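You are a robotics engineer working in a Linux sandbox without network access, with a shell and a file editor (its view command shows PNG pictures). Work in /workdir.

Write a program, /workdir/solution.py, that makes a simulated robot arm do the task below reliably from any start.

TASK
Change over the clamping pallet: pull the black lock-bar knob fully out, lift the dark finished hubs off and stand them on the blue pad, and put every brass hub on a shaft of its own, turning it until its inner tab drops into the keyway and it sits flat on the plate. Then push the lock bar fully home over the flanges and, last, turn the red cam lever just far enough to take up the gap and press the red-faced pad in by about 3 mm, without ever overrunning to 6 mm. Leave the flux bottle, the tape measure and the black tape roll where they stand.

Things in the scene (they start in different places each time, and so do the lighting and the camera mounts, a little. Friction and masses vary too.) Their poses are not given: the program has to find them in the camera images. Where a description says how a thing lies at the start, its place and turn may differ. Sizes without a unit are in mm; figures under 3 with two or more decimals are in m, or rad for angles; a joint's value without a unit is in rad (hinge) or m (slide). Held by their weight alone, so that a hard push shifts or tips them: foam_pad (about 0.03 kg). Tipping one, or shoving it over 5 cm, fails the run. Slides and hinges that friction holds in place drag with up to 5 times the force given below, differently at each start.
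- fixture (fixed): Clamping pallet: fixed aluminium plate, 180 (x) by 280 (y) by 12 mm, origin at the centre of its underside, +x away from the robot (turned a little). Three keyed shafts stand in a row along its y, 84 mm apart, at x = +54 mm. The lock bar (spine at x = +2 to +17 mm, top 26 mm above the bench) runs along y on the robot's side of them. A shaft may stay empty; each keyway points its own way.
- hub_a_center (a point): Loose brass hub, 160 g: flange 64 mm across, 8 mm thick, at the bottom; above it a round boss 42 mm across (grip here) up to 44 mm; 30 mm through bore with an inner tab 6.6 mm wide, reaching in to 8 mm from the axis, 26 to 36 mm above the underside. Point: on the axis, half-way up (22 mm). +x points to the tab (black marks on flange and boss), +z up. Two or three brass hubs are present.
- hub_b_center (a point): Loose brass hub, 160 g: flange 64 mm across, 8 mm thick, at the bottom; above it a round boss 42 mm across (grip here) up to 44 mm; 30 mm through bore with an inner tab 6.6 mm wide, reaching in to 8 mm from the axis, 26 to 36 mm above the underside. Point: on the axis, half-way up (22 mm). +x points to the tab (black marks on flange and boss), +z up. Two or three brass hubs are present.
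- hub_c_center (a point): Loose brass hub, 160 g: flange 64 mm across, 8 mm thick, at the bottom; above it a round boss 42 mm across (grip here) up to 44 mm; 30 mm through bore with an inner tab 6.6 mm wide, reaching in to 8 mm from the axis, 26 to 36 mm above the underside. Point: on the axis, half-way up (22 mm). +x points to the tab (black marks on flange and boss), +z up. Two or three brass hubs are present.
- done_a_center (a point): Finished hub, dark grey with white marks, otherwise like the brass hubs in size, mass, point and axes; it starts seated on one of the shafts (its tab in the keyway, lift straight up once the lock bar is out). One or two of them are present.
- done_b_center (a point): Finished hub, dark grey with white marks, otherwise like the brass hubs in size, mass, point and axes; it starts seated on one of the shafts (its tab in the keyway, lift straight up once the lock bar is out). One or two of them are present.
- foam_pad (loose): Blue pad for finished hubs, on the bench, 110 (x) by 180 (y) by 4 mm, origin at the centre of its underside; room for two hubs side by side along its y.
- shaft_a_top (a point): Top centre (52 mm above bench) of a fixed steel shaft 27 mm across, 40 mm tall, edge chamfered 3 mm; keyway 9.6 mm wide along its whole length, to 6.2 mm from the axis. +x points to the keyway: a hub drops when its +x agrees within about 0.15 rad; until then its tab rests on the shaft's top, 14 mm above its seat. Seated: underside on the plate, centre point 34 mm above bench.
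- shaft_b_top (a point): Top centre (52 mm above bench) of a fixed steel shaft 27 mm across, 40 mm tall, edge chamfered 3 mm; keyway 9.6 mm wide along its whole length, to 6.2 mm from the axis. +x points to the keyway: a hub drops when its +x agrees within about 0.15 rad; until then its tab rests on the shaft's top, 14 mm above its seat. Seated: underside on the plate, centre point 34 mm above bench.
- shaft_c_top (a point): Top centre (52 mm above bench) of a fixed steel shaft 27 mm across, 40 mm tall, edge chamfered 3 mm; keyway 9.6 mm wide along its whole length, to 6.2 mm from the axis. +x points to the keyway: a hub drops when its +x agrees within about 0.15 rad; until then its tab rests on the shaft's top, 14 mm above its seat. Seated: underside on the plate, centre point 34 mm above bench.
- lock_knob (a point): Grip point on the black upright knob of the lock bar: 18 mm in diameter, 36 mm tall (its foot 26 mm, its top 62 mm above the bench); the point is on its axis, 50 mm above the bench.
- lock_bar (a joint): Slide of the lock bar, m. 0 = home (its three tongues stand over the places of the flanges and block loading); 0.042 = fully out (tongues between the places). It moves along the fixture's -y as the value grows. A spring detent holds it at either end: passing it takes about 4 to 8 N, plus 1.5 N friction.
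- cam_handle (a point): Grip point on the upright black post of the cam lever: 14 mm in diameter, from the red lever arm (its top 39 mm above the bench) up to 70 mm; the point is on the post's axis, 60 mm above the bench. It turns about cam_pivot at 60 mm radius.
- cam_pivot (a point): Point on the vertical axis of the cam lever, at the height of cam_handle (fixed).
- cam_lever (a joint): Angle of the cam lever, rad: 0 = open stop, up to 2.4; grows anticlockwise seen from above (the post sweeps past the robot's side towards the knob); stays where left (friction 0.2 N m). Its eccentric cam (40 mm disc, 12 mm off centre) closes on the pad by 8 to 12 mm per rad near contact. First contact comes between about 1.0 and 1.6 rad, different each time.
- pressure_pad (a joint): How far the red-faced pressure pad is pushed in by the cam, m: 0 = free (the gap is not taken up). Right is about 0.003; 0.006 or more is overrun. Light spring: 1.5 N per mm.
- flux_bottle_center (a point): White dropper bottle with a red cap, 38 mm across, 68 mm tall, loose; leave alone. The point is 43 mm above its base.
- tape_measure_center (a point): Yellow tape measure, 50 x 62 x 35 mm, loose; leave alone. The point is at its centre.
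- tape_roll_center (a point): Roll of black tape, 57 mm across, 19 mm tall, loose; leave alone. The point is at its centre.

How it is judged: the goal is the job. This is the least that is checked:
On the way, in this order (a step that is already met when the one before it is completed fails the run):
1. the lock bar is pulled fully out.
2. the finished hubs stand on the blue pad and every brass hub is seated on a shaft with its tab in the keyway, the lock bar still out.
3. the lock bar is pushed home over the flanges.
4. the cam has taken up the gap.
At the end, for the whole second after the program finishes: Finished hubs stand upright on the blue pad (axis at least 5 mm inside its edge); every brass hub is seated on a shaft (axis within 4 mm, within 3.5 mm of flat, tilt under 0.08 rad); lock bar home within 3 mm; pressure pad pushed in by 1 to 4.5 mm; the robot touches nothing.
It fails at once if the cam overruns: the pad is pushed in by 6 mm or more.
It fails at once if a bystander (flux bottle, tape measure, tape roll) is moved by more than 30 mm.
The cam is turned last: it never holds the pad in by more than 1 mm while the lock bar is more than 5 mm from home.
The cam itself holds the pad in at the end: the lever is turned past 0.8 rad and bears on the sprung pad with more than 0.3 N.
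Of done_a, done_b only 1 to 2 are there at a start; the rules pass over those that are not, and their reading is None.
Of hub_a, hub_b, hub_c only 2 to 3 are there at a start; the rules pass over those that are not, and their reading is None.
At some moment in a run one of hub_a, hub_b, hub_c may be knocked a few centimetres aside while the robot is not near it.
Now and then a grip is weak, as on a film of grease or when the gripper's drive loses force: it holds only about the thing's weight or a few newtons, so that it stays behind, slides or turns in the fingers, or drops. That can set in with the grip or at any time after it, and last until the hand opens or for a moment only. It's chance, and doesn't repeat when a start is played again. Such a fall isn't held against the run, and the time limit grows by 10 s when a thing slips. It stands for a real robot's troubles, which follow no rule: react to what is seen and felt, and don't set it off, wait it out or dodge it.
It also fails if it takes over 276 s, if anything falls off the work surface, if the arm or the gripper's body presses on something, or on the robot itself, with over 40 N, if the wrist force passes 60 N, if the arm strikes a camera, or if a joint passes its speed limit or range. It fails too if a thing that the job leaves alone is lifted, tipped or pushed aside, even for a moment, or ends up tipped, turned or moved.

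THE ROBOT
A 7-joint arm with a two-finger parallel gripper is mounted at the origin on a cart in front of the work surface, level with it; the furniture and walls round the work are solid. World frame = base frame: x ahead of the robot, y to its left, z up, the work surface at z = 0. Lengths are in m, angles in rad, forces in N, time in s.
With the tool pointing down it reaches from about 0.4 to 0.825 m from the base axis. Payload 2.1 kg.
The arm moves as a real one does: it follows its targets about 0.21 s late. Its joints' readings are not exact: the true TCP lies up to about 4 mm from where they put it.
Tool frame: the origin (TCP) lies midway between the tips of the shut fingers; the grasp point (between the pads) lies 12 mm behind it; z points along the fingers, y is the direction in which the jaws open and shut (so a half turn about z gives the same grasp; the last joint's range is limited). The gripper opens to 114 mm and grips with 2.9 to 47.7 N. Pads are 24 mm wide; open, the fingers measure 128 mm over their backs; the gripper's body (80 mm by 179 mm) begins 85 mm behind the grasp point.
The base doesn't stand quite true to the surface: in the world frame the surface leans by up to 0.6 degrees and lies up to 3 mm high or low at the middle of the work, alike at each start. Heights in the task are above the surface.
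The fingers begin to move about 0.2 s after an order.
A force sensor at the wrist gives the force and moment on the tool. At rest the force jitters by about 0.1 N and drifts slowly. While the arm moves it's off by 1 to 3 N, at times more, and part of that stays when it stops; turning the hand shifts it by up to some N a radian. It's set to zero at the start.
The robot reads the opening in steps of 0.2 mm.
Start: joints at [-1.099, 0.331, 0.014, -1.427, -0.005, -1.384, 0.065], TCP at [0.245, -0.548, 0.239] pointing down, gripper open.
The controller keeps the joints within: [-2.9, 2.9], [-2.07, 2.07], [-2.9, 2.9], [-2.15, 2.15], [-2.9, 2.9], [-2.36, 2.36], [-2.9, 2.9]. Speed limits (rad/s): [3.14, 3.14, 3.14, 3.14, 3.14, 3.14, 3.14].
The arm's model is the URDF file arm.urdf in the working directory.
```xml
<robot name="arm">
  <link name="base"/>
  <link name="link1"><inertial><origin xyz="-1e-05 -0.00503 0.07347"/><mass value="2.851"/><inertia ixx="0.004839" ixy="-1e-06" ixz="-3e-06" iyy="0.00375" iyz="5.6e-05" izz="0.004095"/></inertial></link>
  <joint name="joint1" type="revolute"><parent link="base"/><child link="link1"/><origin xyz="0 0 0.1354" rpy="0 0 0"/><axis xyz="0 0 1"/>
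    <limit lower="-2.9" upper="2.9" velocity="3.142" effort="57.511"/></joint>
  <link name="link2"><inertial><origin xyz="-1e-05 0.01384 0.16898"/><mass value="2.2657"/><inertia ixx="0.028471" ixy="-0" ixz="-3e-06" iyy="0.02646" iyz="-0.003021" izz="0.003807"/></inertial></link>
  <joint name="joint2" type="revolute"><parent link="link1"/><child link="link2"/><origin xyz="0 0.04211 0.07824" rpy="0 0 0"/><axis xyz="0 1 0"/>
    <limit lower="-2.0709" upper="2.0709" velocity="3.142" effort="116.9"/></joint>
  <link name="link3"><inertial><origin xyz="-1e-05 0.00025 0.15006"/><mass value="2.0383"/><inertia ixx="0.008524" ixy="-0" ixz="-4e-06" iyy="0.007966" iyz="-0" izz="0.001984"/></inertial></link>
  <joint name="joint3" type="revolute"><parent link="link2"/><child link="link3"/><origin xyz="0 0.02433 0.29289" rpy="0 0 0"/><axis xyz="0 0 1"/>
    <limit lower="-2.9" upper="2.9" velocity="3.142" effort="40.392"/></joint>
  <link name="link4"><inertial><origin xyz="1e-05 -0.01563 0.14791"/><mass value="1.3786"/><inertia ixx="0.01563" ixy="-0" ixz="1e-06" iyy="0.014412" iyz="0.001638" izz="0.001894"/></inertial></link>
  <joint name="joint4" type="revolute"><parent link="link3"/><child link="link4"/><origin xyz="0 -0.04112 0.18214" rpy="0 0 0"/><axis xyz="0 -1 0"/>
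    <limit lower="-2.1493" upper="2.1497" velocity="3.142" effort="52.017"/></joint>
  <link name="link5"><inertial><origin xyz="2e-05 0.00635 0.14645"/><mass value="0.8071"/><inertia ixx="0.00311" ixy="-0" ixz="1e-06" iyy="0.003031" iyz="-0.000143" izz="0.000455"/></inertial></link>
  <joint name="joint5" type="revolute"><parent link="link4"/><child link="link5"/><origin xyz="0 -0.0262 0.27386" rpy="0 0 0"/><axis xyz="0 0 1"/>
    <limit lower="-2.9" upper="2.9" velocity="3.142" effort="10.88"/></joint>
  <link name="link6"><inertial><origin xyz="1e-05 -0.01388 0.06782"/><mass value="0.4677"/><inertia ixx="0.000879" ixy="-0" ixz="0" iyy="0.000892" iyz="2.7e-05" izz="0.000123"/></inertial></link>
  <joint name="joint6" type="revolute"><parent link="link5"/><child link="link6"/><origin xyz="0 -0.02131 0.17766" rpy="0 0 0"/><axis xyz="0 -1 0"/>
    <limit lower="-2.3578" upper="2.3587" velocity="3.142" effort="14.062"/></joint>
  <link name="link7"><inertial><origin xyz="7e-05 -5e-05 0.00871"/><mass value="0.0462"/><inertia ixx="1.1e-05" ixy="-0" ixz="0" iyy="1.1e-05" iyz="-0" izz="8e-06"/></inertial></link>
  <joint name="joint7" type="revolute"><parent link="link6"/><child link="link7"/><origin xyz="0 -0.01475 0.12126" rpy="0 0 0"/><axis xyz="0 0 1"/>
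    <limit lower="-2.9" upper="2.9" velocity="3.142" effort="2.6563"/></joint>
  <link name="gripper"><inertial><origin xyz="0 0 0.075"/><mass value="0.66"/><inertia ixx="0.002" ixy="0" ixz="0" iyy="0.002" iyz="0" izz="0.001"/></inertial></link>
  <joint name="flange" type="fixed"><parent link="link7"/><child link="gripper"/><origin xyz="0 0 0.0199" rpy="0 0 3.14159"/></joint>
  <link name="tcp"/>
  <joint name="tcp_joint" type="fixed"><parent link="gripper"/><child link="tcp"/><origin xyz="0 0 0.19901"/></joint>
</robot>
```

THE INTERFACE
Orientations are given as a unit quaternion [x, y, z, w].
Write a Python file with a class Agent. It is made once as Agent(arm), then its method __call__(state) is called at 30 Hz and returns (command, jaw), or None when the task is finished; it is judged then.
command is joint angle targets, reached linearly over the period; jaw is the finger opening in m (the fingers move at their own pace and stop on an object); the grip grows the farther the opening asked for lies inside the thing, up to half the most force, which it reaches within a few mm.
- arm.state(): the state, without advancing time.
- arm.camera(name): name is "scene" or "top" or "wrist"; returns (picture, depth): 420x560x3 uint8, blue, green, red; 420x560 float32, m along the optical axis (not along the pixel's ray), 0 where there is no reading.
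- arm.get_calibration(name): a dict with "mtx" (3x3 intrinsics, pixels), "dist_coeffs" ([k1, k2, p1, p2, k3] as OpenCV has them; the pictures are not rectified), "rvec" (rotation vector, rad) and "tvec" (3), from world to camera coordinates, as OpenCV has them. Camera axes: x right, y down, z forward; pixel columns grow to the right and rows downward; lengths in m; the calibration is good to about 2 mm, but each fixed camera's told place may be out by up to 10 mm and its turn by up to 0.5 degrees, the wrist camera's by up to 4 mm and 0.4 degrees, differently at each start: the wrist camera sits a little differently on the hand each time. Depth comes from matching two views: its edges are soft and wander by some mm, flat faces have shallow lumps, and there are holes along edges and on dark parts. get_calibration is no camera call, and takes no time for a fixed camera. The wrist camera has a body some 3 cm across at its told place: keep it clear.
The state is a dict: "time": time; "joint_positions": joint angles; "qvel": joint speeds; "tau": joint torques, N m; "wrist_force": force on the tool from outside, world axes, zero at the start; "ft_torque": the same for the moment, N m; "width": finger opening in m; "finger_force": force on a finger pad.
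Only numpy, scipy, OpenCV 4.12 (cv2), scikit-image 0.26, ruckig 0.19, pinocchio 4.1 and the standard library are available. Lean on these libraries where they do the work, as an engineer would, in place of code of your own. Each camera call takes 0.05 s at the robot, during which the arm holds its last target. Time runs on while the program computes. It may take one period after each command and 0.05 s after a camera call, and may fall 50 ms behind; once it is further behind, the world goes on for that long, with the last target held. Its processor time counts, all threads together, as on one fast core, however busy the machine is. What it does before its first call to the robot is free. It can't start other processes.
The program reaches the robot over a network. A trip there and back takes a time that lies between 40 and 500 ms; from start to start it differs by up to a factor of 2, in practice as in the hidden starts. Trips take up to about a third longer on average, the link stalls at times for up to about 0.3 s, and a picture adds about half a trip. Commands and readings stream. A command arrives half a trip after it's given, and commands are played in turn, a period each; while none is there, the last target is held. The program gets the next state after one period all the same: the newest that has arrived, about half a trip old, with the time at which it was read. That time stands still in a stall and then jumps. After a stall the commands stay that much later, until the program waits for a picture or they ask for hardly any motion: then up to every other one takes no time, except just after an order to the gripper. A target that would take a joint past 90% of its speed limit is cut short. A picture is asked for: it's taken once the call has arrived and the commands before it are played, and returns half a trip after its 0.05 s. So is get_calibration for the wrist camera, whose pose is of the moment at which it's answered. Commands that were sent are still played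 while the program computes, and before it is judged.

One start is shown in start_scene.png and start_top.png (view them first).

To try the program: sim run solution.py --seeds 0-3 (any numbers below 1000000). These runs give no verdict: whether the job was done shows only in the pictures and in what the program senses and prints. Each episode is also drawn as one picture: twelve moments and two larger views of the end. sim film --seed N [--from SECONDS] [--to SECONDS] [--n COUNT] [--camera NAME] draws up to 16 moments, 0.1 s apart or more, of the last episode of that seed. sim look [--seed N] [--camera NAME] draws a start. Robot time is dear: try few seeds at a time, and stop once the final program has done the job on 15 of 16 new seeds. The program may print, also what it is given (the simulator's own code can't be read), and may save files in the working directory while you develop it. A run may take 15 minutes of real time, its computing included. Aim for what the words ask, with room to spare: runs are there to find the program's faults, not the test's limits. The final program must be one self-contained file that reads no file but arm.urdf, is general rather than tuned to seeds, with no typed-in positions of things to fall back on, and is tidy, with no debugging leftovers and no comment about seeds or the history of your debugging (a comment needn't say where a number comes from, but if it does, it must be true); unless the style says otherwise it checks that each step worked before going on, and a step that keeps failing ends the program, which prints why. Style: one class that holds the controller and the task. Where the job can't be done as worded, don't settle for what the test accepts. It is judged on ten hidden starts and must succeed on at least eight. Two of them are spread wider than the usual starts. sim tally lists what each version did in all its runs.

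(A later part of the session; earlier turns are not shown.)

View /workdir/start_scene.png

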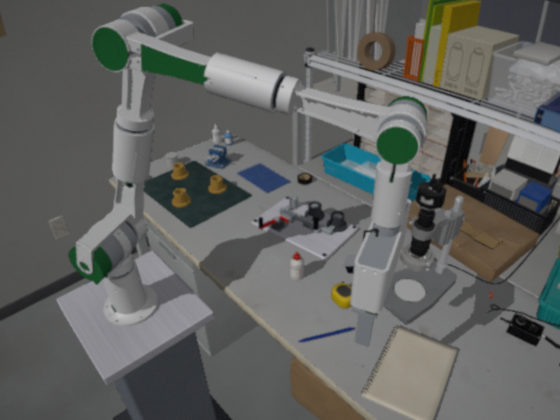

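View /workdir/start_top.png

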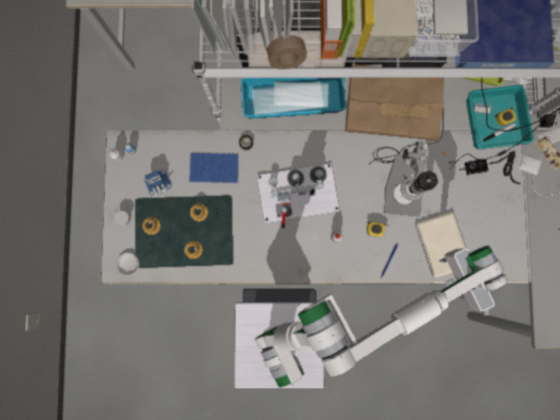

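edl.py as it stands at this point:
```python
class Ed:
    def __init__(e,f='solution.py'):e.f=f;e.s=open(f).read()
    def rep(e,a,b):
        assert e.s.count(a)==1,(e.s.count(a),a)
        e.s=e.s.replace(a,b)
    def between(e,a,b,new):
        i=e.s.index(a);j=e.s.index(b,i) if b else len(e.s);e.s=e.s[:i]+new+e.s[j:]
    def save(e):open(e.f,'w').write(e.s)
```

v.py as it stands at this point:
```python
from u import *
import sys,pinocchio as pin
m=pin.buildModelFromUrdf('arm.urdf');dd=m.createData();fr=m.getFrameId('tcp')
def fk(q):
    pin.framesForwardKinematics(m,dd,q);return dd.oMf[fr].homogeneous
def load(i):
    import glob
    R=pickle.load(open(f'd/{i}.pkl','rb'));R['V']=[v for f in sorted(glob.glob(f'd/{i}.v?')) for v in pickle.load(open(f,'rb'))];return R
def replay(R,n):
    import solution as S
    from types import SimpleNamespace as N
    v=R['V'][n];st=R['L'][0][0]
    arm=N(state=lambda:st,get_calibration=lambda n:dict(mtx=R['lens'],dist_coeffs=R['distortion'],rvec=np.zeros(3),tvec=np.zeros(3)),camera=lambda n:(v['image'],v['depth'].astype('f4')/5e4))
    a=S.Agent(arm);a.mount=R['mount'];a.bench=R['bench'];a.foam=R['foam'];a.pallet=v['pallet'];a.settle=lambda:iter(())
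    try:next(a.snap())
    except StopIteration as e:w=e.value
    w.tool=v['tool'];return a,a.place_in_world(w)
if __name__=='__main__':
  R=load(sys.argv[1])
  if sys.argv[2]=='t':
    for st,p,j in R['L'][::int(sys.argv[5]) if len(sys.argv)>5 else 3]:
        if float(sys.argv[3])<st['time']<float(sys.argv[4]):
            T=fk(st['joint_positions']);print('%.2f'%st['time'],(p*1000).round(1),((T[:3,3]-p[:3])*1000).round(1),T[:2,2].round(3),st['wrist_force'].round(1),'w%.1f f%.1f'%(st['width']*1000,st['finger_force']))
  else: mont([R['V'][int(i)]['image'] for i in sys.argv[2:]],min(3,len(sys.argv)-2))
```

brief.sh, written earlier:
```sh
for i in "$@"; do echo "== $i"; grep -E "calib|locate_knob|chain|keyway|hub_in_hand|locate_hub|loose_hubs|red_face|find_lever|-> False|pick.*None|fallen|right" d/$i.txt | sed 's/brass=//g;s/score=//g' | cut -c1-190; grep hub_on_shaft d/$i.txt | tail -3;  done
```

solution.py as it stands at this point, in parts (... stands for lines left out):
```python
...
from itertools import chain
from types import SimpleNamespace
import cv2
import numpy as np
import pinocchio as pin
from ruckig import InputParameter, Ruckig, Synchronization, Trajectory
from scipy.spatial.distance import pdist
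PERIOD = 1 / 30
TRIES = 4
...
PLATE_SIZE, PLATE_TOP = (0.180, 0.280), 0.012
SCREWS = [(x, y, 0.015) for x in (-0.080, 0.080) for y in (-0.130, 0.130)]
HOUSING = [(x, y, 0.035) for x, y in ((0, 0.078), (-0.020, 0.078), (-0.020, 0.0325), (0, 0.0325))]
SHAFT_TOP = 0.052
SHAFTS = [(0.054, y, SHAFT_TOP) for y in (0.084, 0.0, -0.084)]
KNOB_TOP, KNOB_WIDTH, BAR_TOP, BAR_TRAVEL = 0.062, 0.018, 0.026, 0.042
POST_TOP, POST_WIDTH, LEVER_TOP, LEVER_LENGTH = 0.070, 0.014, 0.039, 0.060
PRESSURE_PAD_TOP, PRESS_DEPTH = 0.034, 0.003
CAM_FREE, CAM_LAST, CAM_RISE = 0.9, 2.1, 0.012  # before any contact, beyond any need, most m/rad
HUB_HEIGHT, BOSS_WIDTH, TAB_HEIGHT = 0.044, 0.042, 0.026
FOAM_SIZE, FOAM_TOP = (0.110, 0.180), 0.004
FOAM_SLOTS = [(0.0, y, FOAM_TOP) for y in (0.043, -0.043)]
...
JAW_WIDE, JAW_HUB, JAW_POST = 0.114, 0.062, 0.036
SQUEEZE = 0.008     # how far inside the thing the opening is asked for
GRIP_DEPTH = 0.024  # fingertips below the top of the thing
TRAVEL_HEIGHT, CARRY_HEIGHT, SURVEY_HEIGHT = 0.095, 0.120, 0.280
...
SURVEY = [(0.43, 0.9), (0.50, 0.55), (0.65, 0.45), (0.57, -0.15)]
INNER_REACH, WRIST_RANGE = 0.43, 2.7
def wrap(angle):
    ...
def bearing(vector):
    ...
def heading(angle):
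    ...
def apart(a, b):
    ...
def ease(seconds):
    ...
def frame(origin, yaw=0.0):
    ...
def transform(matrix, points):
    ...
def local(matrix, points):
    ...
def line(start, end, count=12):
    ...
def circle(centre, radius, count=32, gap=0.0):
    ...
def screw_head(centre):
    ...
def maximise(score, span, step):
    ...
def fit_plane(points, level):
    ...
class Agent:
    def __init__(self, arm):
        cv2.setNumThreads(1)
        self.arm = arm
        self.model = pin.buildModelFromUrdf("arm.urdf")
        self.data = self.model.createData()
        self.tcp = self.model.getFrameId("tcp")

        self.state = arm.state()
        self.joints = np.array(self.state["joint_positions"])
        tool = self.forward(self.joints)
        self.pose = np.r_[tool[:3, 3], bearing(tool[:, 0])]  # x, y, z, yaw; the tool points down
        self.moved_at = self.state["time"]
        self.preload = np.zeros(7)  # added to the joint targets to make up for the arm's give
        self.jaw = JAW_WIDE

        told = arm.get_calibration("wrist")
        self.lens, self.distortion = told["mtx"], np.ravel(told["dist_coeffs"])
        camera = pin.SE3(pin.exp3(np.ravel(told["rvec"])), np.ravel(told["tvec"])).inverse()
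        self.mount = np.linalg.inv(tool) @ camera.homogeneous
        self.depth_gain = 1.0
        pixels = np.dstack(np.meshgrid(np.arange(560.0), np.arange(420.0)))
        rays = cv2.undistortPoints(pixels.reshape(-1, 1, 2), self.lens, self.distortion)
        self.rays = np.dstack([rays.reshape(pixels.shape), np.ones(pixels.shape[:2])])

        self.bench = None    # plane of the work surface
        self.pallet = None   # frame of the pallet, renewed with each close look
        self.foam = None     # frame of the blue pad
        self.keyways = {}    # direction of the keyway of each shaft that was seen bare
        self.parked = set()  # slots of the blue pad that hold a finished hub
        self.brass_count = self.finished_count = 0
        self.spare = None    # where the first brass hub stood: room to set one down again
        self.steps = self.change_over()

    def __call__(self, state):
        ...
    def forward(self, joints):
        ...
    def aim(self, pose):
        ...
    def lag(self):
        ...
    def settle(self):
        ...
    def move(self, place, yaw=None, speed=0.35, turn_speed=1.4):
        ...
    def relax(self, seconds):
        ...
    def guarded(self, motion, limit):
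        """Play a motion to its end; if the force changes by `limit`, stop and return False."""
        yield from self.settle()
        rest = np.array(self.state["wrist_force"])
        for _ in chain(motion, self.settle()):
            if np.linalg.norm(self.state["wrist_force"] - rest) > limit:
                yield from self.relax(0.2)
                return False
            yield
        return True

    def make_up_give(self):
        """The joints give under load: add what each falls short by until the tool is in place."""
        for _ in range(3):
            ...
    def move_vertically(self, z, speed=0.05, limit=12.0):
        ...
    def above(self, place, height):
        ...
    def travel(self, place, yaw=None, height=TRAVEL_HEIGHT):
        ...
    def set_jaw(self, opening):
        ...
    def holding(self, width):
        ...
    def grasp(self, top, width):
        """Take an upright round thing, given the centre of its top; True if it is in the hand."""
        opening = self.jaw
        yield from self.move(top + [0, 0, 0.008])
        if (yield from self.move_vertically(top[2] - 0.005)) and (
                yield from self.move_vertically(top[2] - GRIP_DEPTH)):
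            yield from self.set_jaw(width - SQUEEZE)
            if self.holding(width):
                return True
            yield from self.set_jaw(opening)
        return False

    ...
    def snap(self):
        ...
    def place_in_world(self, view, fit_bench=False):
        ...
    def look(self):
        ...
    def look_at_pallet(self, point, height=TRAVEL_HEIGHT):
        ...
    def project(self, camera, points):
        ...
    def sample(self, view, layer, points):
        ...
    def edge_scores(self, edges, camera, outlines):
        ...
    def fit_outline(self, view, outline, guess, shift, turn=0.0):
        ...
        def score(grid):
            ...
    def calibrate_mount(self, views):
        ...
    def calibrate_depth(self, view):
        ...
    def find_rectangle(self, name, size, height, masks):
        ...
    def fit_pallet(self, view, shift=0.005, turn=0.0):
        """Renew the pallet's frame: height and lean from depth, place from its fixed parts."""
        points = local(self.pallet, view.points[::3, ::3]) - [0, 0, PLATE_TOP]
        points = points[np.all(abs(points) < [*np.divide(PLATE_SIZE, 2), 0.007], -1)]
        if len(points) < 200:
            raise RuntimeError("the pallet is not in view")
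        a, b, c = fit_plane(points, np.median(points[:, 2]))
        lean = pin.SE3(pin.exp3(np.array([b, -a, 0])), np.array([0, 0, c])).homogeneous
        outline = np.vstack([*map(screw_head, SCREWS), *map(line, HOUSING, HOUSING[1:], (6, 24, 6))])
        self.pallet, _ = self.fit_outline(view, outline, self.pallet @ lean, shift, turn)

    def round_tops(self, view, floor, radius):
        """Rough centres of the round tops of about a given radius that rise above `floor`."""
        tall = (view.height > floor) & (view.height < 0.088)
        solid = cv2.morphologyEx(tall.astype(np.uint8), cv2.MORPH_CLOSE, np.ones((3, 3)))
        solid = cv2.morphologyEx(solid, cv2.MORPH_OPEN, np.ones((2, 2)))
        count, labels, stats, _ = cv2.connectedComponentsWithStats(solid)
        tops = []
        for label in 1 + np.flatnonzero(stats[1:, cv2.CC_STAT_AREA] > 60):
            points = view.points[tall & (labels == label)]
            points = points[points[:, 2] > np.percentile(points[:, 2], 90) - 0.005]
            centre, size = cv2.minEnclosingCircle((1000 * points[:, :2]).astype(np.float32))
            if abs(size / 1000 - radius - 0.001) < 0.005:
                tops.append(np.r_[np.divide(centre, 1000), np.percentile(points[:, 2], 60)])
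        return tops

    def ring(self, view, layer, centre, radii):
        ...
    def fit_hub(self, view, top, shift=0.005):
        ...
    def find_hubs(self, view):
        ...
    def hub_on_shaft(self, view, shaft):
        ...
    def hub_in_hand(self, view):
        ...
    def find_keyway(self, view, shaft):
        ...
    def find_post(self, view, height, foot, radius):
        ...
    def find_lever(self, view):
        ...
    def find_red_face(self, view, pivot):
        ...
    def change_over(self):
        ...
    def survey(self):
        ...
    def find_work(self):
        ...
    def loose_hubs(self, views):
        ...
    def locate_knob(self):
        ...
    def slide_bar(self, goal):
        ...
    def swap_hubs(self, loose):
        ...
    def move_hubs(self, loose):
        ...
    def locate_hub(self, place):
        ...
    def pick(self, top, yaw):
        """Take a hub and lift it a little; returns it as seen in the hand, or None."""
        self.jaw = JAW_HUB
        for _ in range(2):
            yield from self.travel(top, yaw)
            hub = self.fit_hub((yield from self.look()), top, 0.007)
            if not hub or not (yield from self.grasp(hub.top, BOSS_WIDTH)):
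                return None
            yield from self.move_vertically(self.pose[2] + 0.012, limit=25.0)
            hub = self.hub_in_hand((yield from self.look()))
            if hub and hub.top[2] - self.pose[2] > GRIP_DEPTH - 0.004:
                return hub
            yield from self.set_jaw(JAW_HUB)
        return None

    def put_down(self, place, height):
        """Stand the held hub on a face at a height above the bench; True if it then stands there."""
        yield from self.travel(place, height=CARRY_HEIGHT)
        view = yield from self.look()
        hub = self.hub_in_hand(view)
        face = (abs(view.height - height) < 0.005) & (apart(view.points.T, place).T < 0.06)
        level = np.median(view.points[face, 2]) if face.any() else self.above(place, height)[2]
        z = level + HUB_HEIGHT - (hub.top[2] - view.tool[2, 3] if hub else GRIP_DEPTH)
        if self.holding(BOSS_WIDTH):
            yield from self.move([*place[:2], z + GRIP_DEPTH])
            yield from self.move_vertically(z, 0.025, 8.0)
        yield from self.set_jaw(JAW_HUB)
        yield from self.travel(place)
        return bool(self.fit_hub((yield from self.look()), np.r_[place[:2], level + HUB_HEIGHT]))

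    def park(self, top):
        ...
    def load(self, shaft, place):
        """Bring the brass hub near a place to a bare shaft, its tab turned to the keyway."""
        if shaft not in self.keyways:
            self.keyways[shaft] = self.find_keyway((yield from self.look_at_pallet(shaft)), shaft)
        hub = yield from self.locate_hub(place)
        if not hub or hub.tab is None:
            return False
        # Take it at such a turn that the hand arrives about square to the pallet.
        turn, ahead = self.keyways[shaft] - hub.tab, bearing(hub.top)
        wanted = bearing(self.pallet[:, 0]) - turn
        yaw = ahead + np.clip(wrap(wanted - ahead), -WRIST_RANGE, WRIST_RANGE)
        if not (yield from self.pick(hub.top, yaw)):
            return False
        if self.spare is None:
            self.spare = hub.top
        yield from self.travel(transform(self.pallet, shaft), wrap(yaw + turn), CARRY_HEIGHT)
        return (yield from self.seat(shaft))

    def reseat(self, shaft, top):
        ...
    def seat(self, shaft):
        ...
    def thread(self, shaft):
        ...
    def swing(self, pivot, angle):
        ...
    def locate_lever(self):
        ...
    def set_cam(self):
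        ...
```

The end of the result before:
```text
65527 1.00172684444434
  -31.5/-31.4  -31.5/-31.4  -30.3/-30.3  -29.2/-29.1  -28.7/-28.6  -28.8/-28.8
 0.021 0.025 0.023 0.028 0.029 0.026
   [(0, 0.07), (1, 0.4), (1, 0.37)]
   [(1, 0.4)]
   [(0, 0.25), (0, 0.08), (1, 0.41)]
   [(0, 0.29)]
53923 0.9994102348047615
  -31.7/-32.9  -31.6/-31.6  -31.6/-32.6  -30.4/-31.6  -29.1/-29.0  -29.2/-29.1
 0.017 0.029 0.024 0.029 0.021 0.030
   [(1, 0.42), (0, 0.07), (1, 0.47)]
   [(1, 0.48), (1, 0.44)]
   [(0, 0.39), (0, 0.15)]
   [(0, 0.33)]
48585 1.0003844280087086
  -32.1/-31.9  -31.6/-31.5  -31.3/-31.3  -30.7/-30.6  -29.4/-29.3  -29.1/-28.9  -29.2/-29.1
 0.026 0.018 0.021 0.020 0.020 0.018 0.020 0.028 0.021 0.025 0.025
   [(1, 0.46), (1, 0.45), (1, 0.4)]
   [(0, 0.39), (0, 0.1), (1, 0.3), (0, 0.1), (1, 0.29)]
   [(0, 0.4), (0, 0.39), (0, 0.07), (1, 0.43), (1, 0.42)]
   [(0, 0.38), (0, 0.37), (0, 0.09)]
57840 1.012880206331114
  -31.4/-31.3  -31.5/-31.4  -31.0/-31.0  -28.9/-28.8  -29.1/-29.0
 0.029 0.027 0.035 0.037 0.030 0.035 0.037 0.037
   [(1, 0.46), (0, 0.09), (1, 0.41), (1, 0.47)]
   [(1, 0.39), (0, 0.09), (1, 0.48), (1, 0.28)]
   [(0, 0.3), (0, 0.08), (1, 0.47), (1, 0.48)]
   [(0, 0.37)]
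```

```bash
cd /workdir; python3 - <<'E'
from edl import Ed
e=Ed()
e.between("        outline = np.vstack([*map(screw_head","    def round_tops",'''        # The pressure pad's housing is less exact, and serves only when no screw is in view.
        for parts in (map(screw_head, SCREWS), map(line, HOUSING, HOUSING[1:])):
            fitted, score = self.fit_outline(view, np.vstack([*parts]), self.pallet @ lean, shift, turn)
            if score > 0.06:
                break
        self.pallet = fitted

''')
e.rep("        if self.spare is None:\n","        if self.spare is None or hub.top[2] < self.above(hub.top, HUB_HEIGHT + 0.003)[2]:\n")
e.rep("where the first brass hub stood: room to set one down again","where the last brass hub stood on the bench: room to put one back")
e.rep("""                yield from self.set_jaw(JAW_HUB)
                return True
        return False
""","""                return True
            if not self.holding(BOSS_WIDTH):
                break
        return False
""")
e.save()
E
cat > inject.py <<'E'

_n=dict(key=0,load=0,park=0)
_k=Agent.find_keyway
def _key(s,v,sh):
    _n['key']+=1;return _k(s,v,sh)+(0.42 if _n['key']==1 else 0)
Agent.find_keyway=_key
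_tr=Agent.travel
def _travel(s,place,yaw=None,height=TRAVEL_HEIGHT):
    carry=s.holding(BOSS_WIDTH) and s.jaw<.04
    who=_in.stack()[1].function
    if carry:
        k='load' if who=='load' else 'park';_n[k]+=1;d0=apart(s.pose,place);odd=int(s._id)%2
        at={('park',1):.25,('load',2):.85 if odd else .7,('load',3):.002,('load',4):.3}.get((k,_n[k]),-1)
    for _ in _tr(s,place,yaw,height):
        if carry and apart(s.pose,place)<at*d0 and s.jaw<.04:s.jaw=.05;_TXT.append('%6.1f INJECT drop -> False %s'%(s.state['time'],s.pose))
        yield
Agent.travel=_travel
E
mkdir -p old; mv d/[0-9]* old/; cat solution.py hooks.py inject.py > dev.py; time sim run dev.py --seeds 5-7; sh brief.sh $(ls d/*.txt | tr -dc '0-9\n') | grep -v -E "hub_in_hand.*top|pick.*top|find_lever"
```

```text
seed 5: ran (224.29 s, 2.57 s of it while the program computed)
  peaks (forces smoothed over 0.04 s; joint_speed as a share of its limit): {'wrist_N': 24.21, 'joint_speed': 0.46}
  printed:
    id 75472
    Done: the pressure pad is pushed in by 2.8 mm.
seed 6: ran (140.48 s, 2.01 s of it while the program computed)
  peaks (forces smoothed over 0.04 s; joint_speed as a share of its limit): {'wrist_N': 11.56, 'joint_speed': 0.63}
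  printed:
    id 44402
    Stopped: a hub is missing: it has fallen over or is out of sight.
seed 7: ran (263.02 s, 3.68 s of it while the program computed)
  peaks (forces smoothed over 0.04 s; joint_speed as a share of its limit): {'wrist_N': 22.02, 'joint_speed': 0.46}
  printed:
    id 63980
    Done: the pressure pad is pushed in by 2.5 mm.
seed 5 drawn, picture: /workdir/pics/film_12_5.png
seed 6 drawn, picture: /workdir/pics/film_12_6.png
seed 7 drawn, picture: /workdir/pics/film_12_7.png
3 run
== 44402
  11.8 calibrate_mount((v0,v1,v2,v3,v4)) -> None ([  75.1  -23.4 -176.3],1.0000)
  14.0 calibrate_depth(v5) -> None ([  75.1  -23.4 -176.3],1.0075)
  14.0 loose_hubs((v1,v2,v3,v4)) -> ({top=[430.4 249.8  38.6] True 0.4988 tilt=0.1378 tab=2.5962},{top=[334.7 284.   37.9] True 0.4682 tilt=0.0833 tab=0.8153},{top=[421.  474.2  36.4] True 0
  16.1 locate_knob() -> [ -9.8 -50.2  62. ] 
  16.4 locate_knob() -> [ -9.9 -50.2  62. ] 
  24.7 guarded(chain,35.0000) -> True peak [-0.6  9.6  6.1] end [-0.6  9.6  6.1] at [ 611.8 -195.    36.1  -47. ] lag [ 0.1 -2.3  0.1]
  27.8 locate_knob() -> [-10.  -92.1  62. ] 
  38.7 INJECT drop -> False [ 0.6299  0.2229  0.1152 -0.047 ]
  39.7 hub_in_hand(v12) -> None s0.31
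  41.5 put_down([615.  318.9   2.3],0.0040) -> False 
  41.5 park([ 680.3 -104.3   53.3]) -> False 
  50.2 loose_hubs((v14,v15,v16,v17)) -> ({top=[618.8 285.3  39.2] False 0.2805 tilt=0.1424 tab=None},{top=[430.3 249.6  38.7] True 0.4950 tilt=0.1305 tab=2.5924},{top=[334.6 283.9  37.8] Tru
  70.6 find_keyway(v24,(0.0540,0.0000,0.0520)) -> -2.7914 s0.28
  73.4 locate_hub([430.3 249.6  38.7]) -> {top=[428.7 249.   40.3] True 0.4423 tilt=0.0613 tab=2.5896} 
 102.7 find_keyway(v30,(0.0540,0.0840,0.0520)) -> 2.9781 s0.31
 105.5 locate_hub([334.6 283.9  37.8]) -> {top=[334.1 283.   39.9] True 0.4437 tilt=0.0424 tab=0.8138} 
 115.3 INJECT drop -> False [ 0.4444  0.1903  0.1163 -1.3275]
 117.3 hub_in_hand(v34) -> None s0.26
 117.3 thread((0.0540,0.0840,0.0520)) -> False 
 118.1 seat((0.0540,0.0840,0.0520)) -> False 
 118.1 load((0.0540,0.0840,0.0520),[334.6 283.9  37.8]) -> False 
 127.3 loose_hubs((v35,v36,v37,v38)) -> () s0.08
 138.7 loose_hubs((v40,v41,v42,v43)) -> () s0.08
 129.1 hub_on_shaft(v39,(0.0540,0.0840,0.0520)) -> None s0.37
 129.1 hub_on_shaft(v39,(0.0540,0.0000,0.0520)) -> {top=[ 679.  -103.9   52.9] brass=True score=0.3751 tilt=0.0421 tab=3.5813 lift=-0.0003} s0.38
 129.1 hub_on_shaft(v39,(0.0540,-0.0840,0.0520)) -> None s0.38
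== 63980
  11.2 calibrate_mount((v0,v1,v2,v3,v4)) -> None ([  75.1  -21.1 -177. ],1.0000)
  13.4 calibrate_depth(v5) -> None ([  75.1  -21.1 -177. ],1.0053)
  13.4 loose_hubs((v1,v2,v3,v4)) -> ({top=[406.9 246.2  37.5] True 0.5073 tilt=0.0969 tab=0.6303},{top=[480.1 305.3  35.8] True 0.3952 tilt=0.1321 tab=5.2525},{top=[346.2 333.1  34.8] True 0
  15.6 locate_knob() -> [ -9.8 -50.2  62. ] 
  16.2 locate_knob() -> [ -9.9 -50.1  62. ] 
  24.1 guarded(chain,35.0000) -> True peak [1.6 9.3 3.9] end [1.6 9.3 3.9] at [ 604.1 -170.8   34.7 -187.4] lag [-0.1 -2.3  0.2]
  27.1 locate_knob() -> [-10.1 -92.1  62. ] 
  37.0 INJECT drop -> False [ 0.6895  0.1865  0.1131 -0.1874]
  37.8 hub_in_hand(v12) -> None s0.22
  66.4 find_keyway(v22,(0.0540,-0.0840,0.0520)) -> 2.9860 s0.32
  69.2 locate_hub([406.9 246.2  37.5]) -> {top=[405.4 246.   38.9] True 0.3989 tilt=0.0581 tab=0.6352} 
  85.5 guarded(move,12.0000) -> False peak [-2.4  1.6 15.1] end [-2.4  1.6 15.1] at [ 668.8 -173.3   35.7  -32. ] lag [-0.1  0.1  0.2]
  93.9 thread((0.0540,-0.0840,0.0520)) -> False 
 100.8 guarded(move,8.0000) -> False peak [-2.5 -0.7 12.5] end [-2.5 -0.7 12.4] at [ 404.5  247.1   17.4 -178.9] lag [-0.5 -0.1  0.2]
 102.8 seat((0.0540,-0.0840,0.0520)) -> False 
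 102.8 reseat((0.0540,-0.0840,0.0520),[ 673.4 -173.4   65.9]) -> False 
 110.2 loose_hubs((v33,v34,v35,v36)) -> ({top=[405.6 243.9  38.1] True 0.5312 tilt=0.0450 tab=3.4031},{top=[480.  305.8  35.7] True 0.3955 tilt=0.1365 tab=5.2359},{top=[300.9 308.7  35.3] Tr
 114.2 locate_hub([405.6 243.9  38.1]) -> {top=[403.2 245.6  38.9] True 0.4018 tilt=0.0759 tab=3.4020} 
 122.0 INJECT drop -> False [ 0.4851  0.118   0.1148 -0.1902]
 123.7 hub_in_hand(v41) -> None s0.45
 123.7 thread((0.0540,-0.0840,0.0520)) -> False 
 124.4 seat((0.0540,-0.0840,0.0520)) -> False 
 124.4 load((0.0540,-0.0840,0.0520),[405.6 243.9  38.1]) -> False 
 133.7 loose_hubs((v42,v43,v44,v45)) -> ({top=[532.5  74.3  37.8] True 0.4061 tilt=0.0882 tab=3.5559},{top=[479.8 305.6  35.9] True 0.3881 tilt=0.0921 tab=5.2536},{top=[299.5 309.8  35. ] Tr
 137.2 locate_hub([532.5  74.3  37.8]) -> {top=[531.4  75.2  38.5] True 0.3404 tilt=0.0494 tab=3.5288} 
 145.2 INJECT drop -> False [ 0.6688 -0.1726  0.1163 -0.1873]
 145.8 hub_in_hand(v50) -> None s0.46
 145.8 thread((0.0540,-0.0840,0.0520)) -> False 
 146.5 seat((0.0540,-0.0840,0.0520)) -> False 
 146.5 load((0.0540,-0.0840,0.0520),[532.5  74.3  37.8]) -> False 
 155.8 loose_hubs((v51,v52,v53,v54)) -> ({top=[479.6 305.8  35.9] True 0.3938 tilt=0.0975 tab=5.2588},{top=[299.6 309.9  34.7] True 0.3527 tilt=0.1429 tab=5.4140}) s0.09 cpu0.23
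 158.8 find_keyway(v56,(0.0540,0.0000,0.0520)) -> -2.7550 s0.30
 161.5 locate_hub([479.6 305.8  35.9]) -> {top=[481.7 304.2  38.7] True 0.3854 tilt=0.0554 tab=5.2445} 
 169.9 INJECT drop -> False [0.6224 0.0156 0.1147 0.2992]
 171.1 hub_in_hand(v60) -> None s0.29
 171.1 thread((0.0540,0.0000,0.0520)) -> False 
 172.0 seat((0.0540,0.0000,0.0520)) -> False 
 172.0 load((0.0540,0.0000,0.0520),[479.6 305.8  35.9]) -> False 
 180.7 loose_hubs((v61,v62,v63,v64)) -> ({top=[648.8  48.5  51. ] True 0.4184 tilt=0.1218 tab=3.2184},{top=[300.6 308.6  35. ] True 0.3504 tilt=0.2628 tab=5.4172}) s0.09 cpu0.21
 184.1 locate_hub([648.8  48.5  51. ]) -> {top=[647.8  51.   51.2] True 0.3291 tilt=0.0435 tab=3.1845} 
 200.7 find_keyway(v71,(0.0540,0.0840,0.0520)) -> 2.6613 s0.31
 203.4 locate_hub([300.6 308.6  35. ]) -> {top=[300.2 309.1  37.9] True 0.3387 tilt=0.1327 tab=5.4300} 
 230.5 loose_hubs((v77,v78,v79,v80)) -> () s0.09 cpu0.18
 232.4 locate_knob() -> [-10.2 -92.   62. ] 
 240.9 guarded(chain,35.0000) -> True peak [-0.3 -8.1  5.8] end [-0.2 -8.   5.6] at [ 612.8 -124.    34.1 -187.4] lag [ 0.3  3.2 -0.2]
 243.9 locate_knob() -> [-10.1 -49.7  62. ] 
 245.4 find_red_face(v83,[-57.7  62.4  -0. ]) -> -0.0318 s0.41
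 254.5 guarded(chain,35.0000) -> True peak [-8.7 13.4 14.1] end [-8.1 13.3 13.7] at [535.3 -39.3  41.6 529. ] lag [ 0.2 -0.3  0.2]
 254.5 find_red_face(v84,[-57.7  62.4  -0. ]) -> -0.0319 s0.13
 256.1 guarded(chain,35.0000) -> True peak [-2.   0.1  1.8] end [-1.4 -0.   1.4] at [544.4 -51.1  41.6 779. ] lag [ 0.4 -0.3  0.2]
 256.1 find_red_face(v85,[-57.7  62.4  -0. ]) -> -0.0301 s0.10
 257.4 guarded(chain,35.0000) -> True peak [-0.3  0.1 -0.7] end [-0.  -0.3 -0. ] at [549.2 -55.5  41.6 887.3] lag [ 0.7 -0.3  0.2]
 257.4 find_red_face(v86,[-57.7  62.4  -0. ]) -> -0.0291 s0.08
 261.2 find_red_face(v87,[-58.7  62.5   0. ]) -> -0.0294 s0.43
 221.1 hub_on_shaft(v76,(0.0540,0.0840,0.0520)) -> {top=[699.8  -8.9  51.2] brass=True score=0.3914 tilt=0.0312 tab=2.6092 lift=-0.0003} s0.39
 221.1 hub_on_shaft(v76,(0.0540,0.0000,0.0520)) -> {top=[684.2 -91.2  52.1] brass=True score=0.3918 tilt=0.0297 tab=3.5439 lift=-0.0003} s0.39
 221.1 hub_on_shaft(v76,(0.0540,-0.0840,0.0520)) -> {top=[ 671.3 -173.    52.9] brass=True score=0.4122 tilt=0.0318 tab=3.0375 lift=-0.0003} s0.41
== 75472
  11.8 calibrate_mount((v0,v1,v2,v3,v4)) -> None ([  72.3  -23.1 -180. ],1.0000)
  14.3 calibrate_depth(v5) -> None ([  72.3  -23.1 -180. ],1.0000)
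  14.3 loose_hubs((v1,v2,v3,v4)) -> ({top=[490.1 265.1  36.5] True 0.4133 tilt=0.0780 tab=1.6125},{top=[345.1 334.5  35.4] True 0.4215 tilt=0.1388 tab=5.1361}) s0.54 cpu0.16
  16.5 locate_knob() -> [-10.  -50.1  62. ] 
  16.9 locate_knob() -> [-10.1 -50.2  62. ] 
  25.6 guarded(chain,35.0000) -> True peak [3.1 8.7 8.2] end [2.6 8.3 6.6] at [ 524.7 -221.3   35.1 -429.9] lag [-1.1 -2.5  0.3]
  28.6 locate_knob() -> [ -9.9 -92.5  62. ] 
  39.4 INJECT drop -> False [ 0.6149  0.1062  0.1148 -0.4299]
  40.3 hub_in_hand(v12) -> None s0.30
  42.1 put_down([612.5 190.   -1.5],0.0040) -> False 
  42.1 park([ 622.3 -162.8   52.8]) -> False 
  50.7 loose_hubs((v14,v15,v16,v17)) -> ({top=[618.4 165.9  40.7] False 0.2082 tilt=0.4777 tab=None},{top=[506.1 230.4  37.2] True 0.5033 tilt=0.0860 tab=1.6377},{top=[490.2 265.   36.5] Tru
  72.0 find_keyway(v24,(0.0540,-0.0840,0.0520)) -> 2.2266 s0.30
  75.1 locate_hub([506.1 230.4  37.2]) -> {top=[507.4 227.2  40. ] True 0.3962 tilt=0.0551 tab=1.6169} 
  89.8 guarded(move,12.0000) -> False peak [-1.6  0.8 12.4] end [-1.6  0.8 12.4] at [ 587.3 -238.4   42.5 -450.5] lag [0. 0. 0.]
 104.9 find_keyway(v30,(0.0540,0.0000,0.0520)) -> 3.0924 s0.27
 107.8 locate_hub([490.2 265.   36.5]) -> None 
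 107.8 load((0.0540,0.0000,0.0520),[490.2 265.   36.5]) -> False 
 116.8 loose_hubs((v32,v33,v34,v35)) -> ({top=[345.2 334.5  35.8] True 0.4256 tilt=0.1476 tab=5.1501}) s0.06
 120.2 find_keyway(v37,(0.0540,0.0840,0.0520)) -> 2.3292 s0.30
 123.2 locate_hub([345.2 334.5  35.8]) -> {top=[345.5 334.1  38.7] True 0.3802 tilt=0.0410 tab=5.1245} 
 139.5 INJECT drop -> False [0.4414 0.205  0.1144 1.509 ]
 141.6 hub_in_hand(v43) -> None s0.13
 141.6 thread((0.0540,0.0840,0.0520)) -> False 
 142.5 seat((0.0540,0.0840,0.0520)) -> False 
 142.5 load((0.0540,0.0840,0.0520),[345.2 334.5  35.8]) -> False 
 151.8 loose_hubs((v44,v45,v46,v47)) -> ({top=[445.5 164.6  40. ] True 0.3876 tilt=0.1079 tab=4.1484}) s0.45 cpu0.20
 155.8 locate_hub([445.5 164.6  40. ]) -> {top=[443.6 165.6  40.4] True 0.3190 tilt=0.1069 tab=4.1635} 
 165.5 INJECT drop -> False [ 0.6571 -0.0855  0.1163 -0.4272]
 166.1 hub_in_hand(v52) -> None s0.13
 166.1 thread((0.0540,0.0840,0.0520)) -> False 
 167.0 seat((0.0540,0.0840,0.0520)) -> False 
 167.0 load((0.0540,0.0840,0.0520),[445.5 164.6  40. ]) -> False 
 176.3 loose_hubs((v53,v54,v55,v56)) -> () s0.09
 188.1 loose_hubs((v58,v59,v60,v61)) -> () s0.43
 190.4 locate_knob() -> [ -9.8 -92.4  62. ] 
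 198.9 guarded(chain,35.0000) -> True peak [ -3.4 -11.1   4. ] end [ -3.5 -11.1   3.9] at [ 544.7 -177.6   34.9 -429.9] lag [ 1.3  2.8 -0.2]
 202.0 locate_knob() -> [ -9.8 -50.2  62. ] 
 203.7 find_red_face(v64,[-59.6  62.2   0. ]) -> -0.0320 s0.48
 213.3 guarded(chain,35.0000) -> True peak [-1.4 16.8 10. ] end [-1.1 16.4  9.8] at [487.7 -78.3  42.2 312.4] lag [-0.1 -1.3  0.2]
 213.3 find_red_face(v65,[-59.6  62.2   0. ]) -> -0.0320 s0.11
 215.5 guarded(chain,35.0000) -> True peak [-1.4  0.5  2.3] end [-1.3  1.1  1.4] at [494.  -91.9  42.2 562.4] lag [ 0.3 -1.3  0.2]
 215.5 find_red_face(v66,[-59.6  62.2   0. ]) -> -0.0311 s0.11
 217.0 guarded(chain,35.0000) -> True peak [-1.1  1.4  1.4] end [-1.1  0.7  1.2] at [ 500.4 -100.3   42.2  737.4] lag [ 0.5 -0.9  0.2]
 217.0 find_red_face(v67,[-59.6  62.2   0. ]) -> -0.0294 s0.10
 218.3 guarded(chain,35.0000) -> True peak [0.  0.7 0.2] end [-0.1  0.3  0.2] at [ 501.8 -101.7   42.2  770.7] lag [ 0.6 -0.9  0.2]
 218.3 find_red_face(v68,[-59.6  62.2   0. ]) -> -0.0290 s0.10
 222.5 find_red_face(v69,[-59.3  62.3   0. ]) -> -0.0292 s0.47
 178.2 hub_on_shaft(v57,(0.0540,0.0840,0.0520)) -> {top=[657.3 -85.8  51.9] brass=True score=0.3965 tilt=0.0357 tab=2.2843 lift=-0.0004} s0.40
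 178.2 hub_on_shaft(v57,(0.0540,0.0000,0.0520)) -> None s0.40
 178.2 hub_on_shaft(v57,(0.0540,-0.0840,0.0520)) -> {top=[ 587.1 -238.    53.3] brass=True score=0.4218 tilt=0.0316 tab=2.3206 lift=-0.0003} s0.42

real	8m23.878s
user	0m0.030s
sys	0m0.008s
```

```bash
cd /workdir; grep -E "loose_hubs" d/44402.txt | cut -c1-420; awk '$1>76 && $1<101' d/63980.txt | cut -c1-170;echo; awk '$1>82 && $1<104' d/75472.txt | cut -c1-170; awk '$1>123 && $1<140' d/75472.txt | grep in_hand; python3 - <<'E'
from v import *
A=load('44402')['V'];B=load('63980')['V'];C=load('75472')['V']
mont([A[i]['image'] for i in(1,2,31,35,36,37)]+[B[i]['image'] for i in(29,30)]+[C[15]['image']],3)
E
```

View /workdir/m.png

```text
  14.0 loose_hubs((v1,v2,v3,v4)) -> ({top=[430.4 249.8  38.6] brass=True score=0.4988 tilt=0.1378 tab=2.5962},{top=[334.7 284.   37.9] brass=True score=0.4682 tilt=0.0833 tab=0.8153},{top=[421.  474.2  36.4] brass=True score=0.5082 tilt=0.1881 tab=4.8632}) s0.49 cpu0.23
  50.2 loose_hubs((v14,v15,v16,v17)) -> ({top=[618.8 285.3  39.2] brass=False score=0.2805 tilt=0.1424 tab=None},{top=[430.3 249.6  38.7] brass=True score=0.4950 tilt=0.1305 tab=2.5924},{top=[334.6 283.9  37.8] brass=True score=0.4665 tilt=0.0747 tab=0.8146}) s0.50
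 127.3 loose_hubs((v35,v36,v37,v38)) -> () s0.08
 138.7 loose_hubs((v40,v41,v42,v43)) -> () s0.08
  77.0 guarded(move,25.0000) -> True peak [-1.1 -0.7 -2.7] end [-0.4 -0.1 -1.6] at [ 408.9  246.8   27.7 3245.4] lag [0.7 0.6 0.1]
  77.0 hub_in_hand(v25) -> {top=[409.2 246.2  52.5] brass=True score=0.2260 tilt=0.0242 tab=0.4195} s0.23 hand [ -0.6  -0.4 -24.8]
  77.0 pick([405.4 246.   38.9],3.2454) -> {top=[409.2 246.2  52.5] brass=True score=0.2260 tilt=0.0242 tab=0.4195} 
  81.5 hub_in_hand(v26) -> {top=[ 668.4 -171.6  141.1] brass=True score=0.2276 tilt=0.0228 tab=3.1729} s0.23 hand [ -0.4  -0.1 -24.6]
  83.6 guarded(move,12.0000) -> True peak [-0.   0.3  1.8] end [-0.1  0.4  1. ] at [ 669.1 -172.7   61.4  -33.8] lag [ 0.  -0.1 -0.8]
  84.8 guarded(move,12.0000) -> True peak [ 0.9 -0.   6.3] end [ 0.8 -0.2  5.7] at [ 669.1 -172.7   37.4  -33.8] lag [-1.2  0.6 -1.2]
  85.5 guarded(move,12.0000) -> False peak [-2.4  1.6 15.1] end [-2.4  1.6 15.1] at [ 668.8 -173.3   35.7  -32. ] lag [-0.1  0.1  0.2]
  85.5 thread((0.0540,-0.0840,0.0520)) -> True 
  86.2 set_jaw(0.0620) -> None w 62.0 f 0.0 F [  1.8  -1.1 -18.8]
  86.2 seat((0.0540,-0.0840,0.0520)) -> True 
  86.2 load((0.0540,-0.0840,0.0520),[406.9 246.2  37.5]) -> True 
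  88.4 hub_on_shaft(v27,(0.0540,0.0840,0.0520)) -> None s0.43
  88.4 hub_on_shaft(v27,(0.0540,0.0000,0.0520)) -> None s0.43
  88.4 hub_on_shaft(v27,(0.0540,-0.0840,0.0520)) -> {top=[ 673.4 -173.4   65.9] brass=True score=0.2950 tilt=0.1584 tab=3.5019 lift=0.0128} s0.30
  91.6 guarded(move,12.0000) -> True peak [-1.2 -0.4 -0.7] end [-0.4 -0.5 -0.5] at [ 672.8 -172.6   60.9 -187.4] lag [ 0.2  0.3 -0.7]
  92.5 guarded(move,12.0000) -> True peak [0.5 0.3 0.4] end [ 0.5 -0.1  0.5] at [ 672.8 -172.6   41.9 -187.4] lag [ 0.  -0.1 -0.7]
  93.1 set_jaw(0.0340) -> None w 42.2 f 23.5 F [-0.7  0.3  0.4]
  93.1 grasp([ 672.8 -172.6   65.9],0.0420) -> True 
  93.9 guarded(move,25.0000) -> True peak [ 2.6 -0.7 -3.2] end [ 1.7 -0.2 -3. ] at [ 672.8 -172.6   53.9 -187.4] lag [ 0.9 -0.5  1.8]
  93.9 hub_in_hand(v29) -> {top=[ 673.4 -171.1   77.9] brass=True score=0.1603 tilt=0.1220 tab=3.4292} s0.16 hand [  1.   -1.2 -24.8]
  93.9 pick([ 673.4 -173.4   65.9],-0.1874) -> {top=[ 673.4 -171.1   77.9] brass=True score=0.1603 tilt=0.1220 tab=3.4292} 
  93.9 hub_in_hand(v30) -> {top=[ 673.5 -171.2   78.3] brass=True score=0.1631 tilt=0.1237 tab=3.4318} s0.16 hand [  1.   -1.2 -24.8]
  93.9 thread((0.0540,-0.0840,0.0520)) -> False 
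  95.6 guarded(move,25.0000) -> True peak [-2.4  0.7  0.5] end [-1.2  0.2  0.3] at [ 672.8 -172.6  116.3 -187.4] lag [0.1 0.  0.8]
  97.8 hub_in_hand(v31) -> {top=[407.5 246.5 139.9] brass=True score=0.1636 tilt=0.1315 tab=3.4282} s0.16 hand [  1.4  -1.2 -25. ]
 100.8 guarded(move,8.0000) -> False peak [-2.5 -0.7 12.5] end [-2.5 -0.7 12.4] at [ 404.5  247.1   17.4 -178.9] lag [-0.5 -0.1  0.2]

  82.5 guarded(move,25.0000) -> True peak [ 1.1  0.3 -2.4] end [ 0.7 -0.2 -1.8] at [  508.2   229.7    28.6 -1459.6] lag [0.8 0.4 0.2]
  82.5 hub_in_hand(v27) -> {top=[507.7 229.6  53.1] brass=True score=0.3248 tilt=0.0201 tab=1.6234} s0.32 hand [ -0.2  -0.1 -24.6]
  82.5 pick([507.4 227.2  40. ],-1.4596) -> {top=[507.7 229.6  53.1] brass=True score=0.3248 tilt=0.0201 tab=1.6234} 
  86.3 hub_in_hand(v28) -> {top=[ 587.3 -238.4  142.3] brass=True score=0.2960 tilt=0.0274 tab=2.6612} s0.30 hand [ -0.   -0.3 -24.5]
  88.4 guarded(move,12.0000) -> True peak [-0.6 -1.2 -0.7] end [ 0.2 -0.   0.2] at [ 587.3 -238.3   62.1 -444.6] lag [ 0.1 -0.  -0.7]
  89.8 guarded(move,12.0000) -> False peak [-1.6  0.8 12.4] end [-1.6  0.8 12.4] at [ 587.3 -238.4   42.5 -450.5] lag [0. 0. 0.]
  92.2 guarded(move,12.0000) -> True peak [ 1.5  0.4 -7.5] end [-1.3  1.1  2.8] at [ 587.3 -238.3   38.1 -274.6] lag [-1.6  0.6 -4.9]
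  94.6 guarded(move,12.0000) -> True peak [ 0.4 -0.3 -5.2] end [0.1 0.2 3.7] at [ 587.2 -238.3   38.1 -614.6] lag [-1.4  0.9 -4.5]
  97.2 guarded(move,12.0000) -> True peak [-0.9 -0.3 -6.5] end [-2.3  0.3  3.3] at [ 587.4 -238.3   38.1 -104.6] lag [-1.5  0.7 -5. ]
 100.0 guarded(move,12.0000) -> True peak [ 0.1  0.  -8.3] end [ 0.6  0.7 -7.4] at [ 587.2 -238.3   38.1 -784.6] lag [-0.5 -0.6 -0.2]
 100.8 guarded(move,12.0000) -> True peak [-0.2 -0.2 -0.5] end [-0.2 -0.2 -0.5] at [ 587.2 -238.3   29.6 -784.6] lag [-0.3 -0.9 -0.6]
 100.8 thread((0.0540,-0.0840,0.0520)) -> True 
 101.6 set_jaw(0.0620) -> None w 62.0 f 0.0 F [ 0.3 -0.1  1.3]
 101.6 seat((0.0540,-0.0840,0.0520)) -> True 
 101.6 load((0.0540,-0.0840,0.0520),[506.1 230.4  37.2]) -> True 
 103.7 hub_on_shaft(v29,(0.0540,0.0840,0.0520)) -> None s0.37
 103.7 hub_on_shaft(v29,(0.0540,0.0000,0.0520)) -> None s0.37
 103.7 hub_on_shaft(v29,(0.0540,-0.0840,0.0520)) -> {top=[ 587.5 -238.4   53.6] brass=True score=0.4220 tilt=0.0265 tab=2.3231 lift=-0.0003} s0.42
 130.6 hub_in_hand(v40) -> {top=[345.1 333.8  39.9] brass=True score=0.3045 tilt=0.0336 tab=5.2278} s0.30 hand [  0.5  -0.6 -12.5]
 137.6 hub_in_hand(v42) -> {top=[344.6 333.8  51.9] brass=True score=0.3015 tilt=0.0295 tab=5.2268} s0.30 hand [  0.9  -0.5 -24.5]
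```

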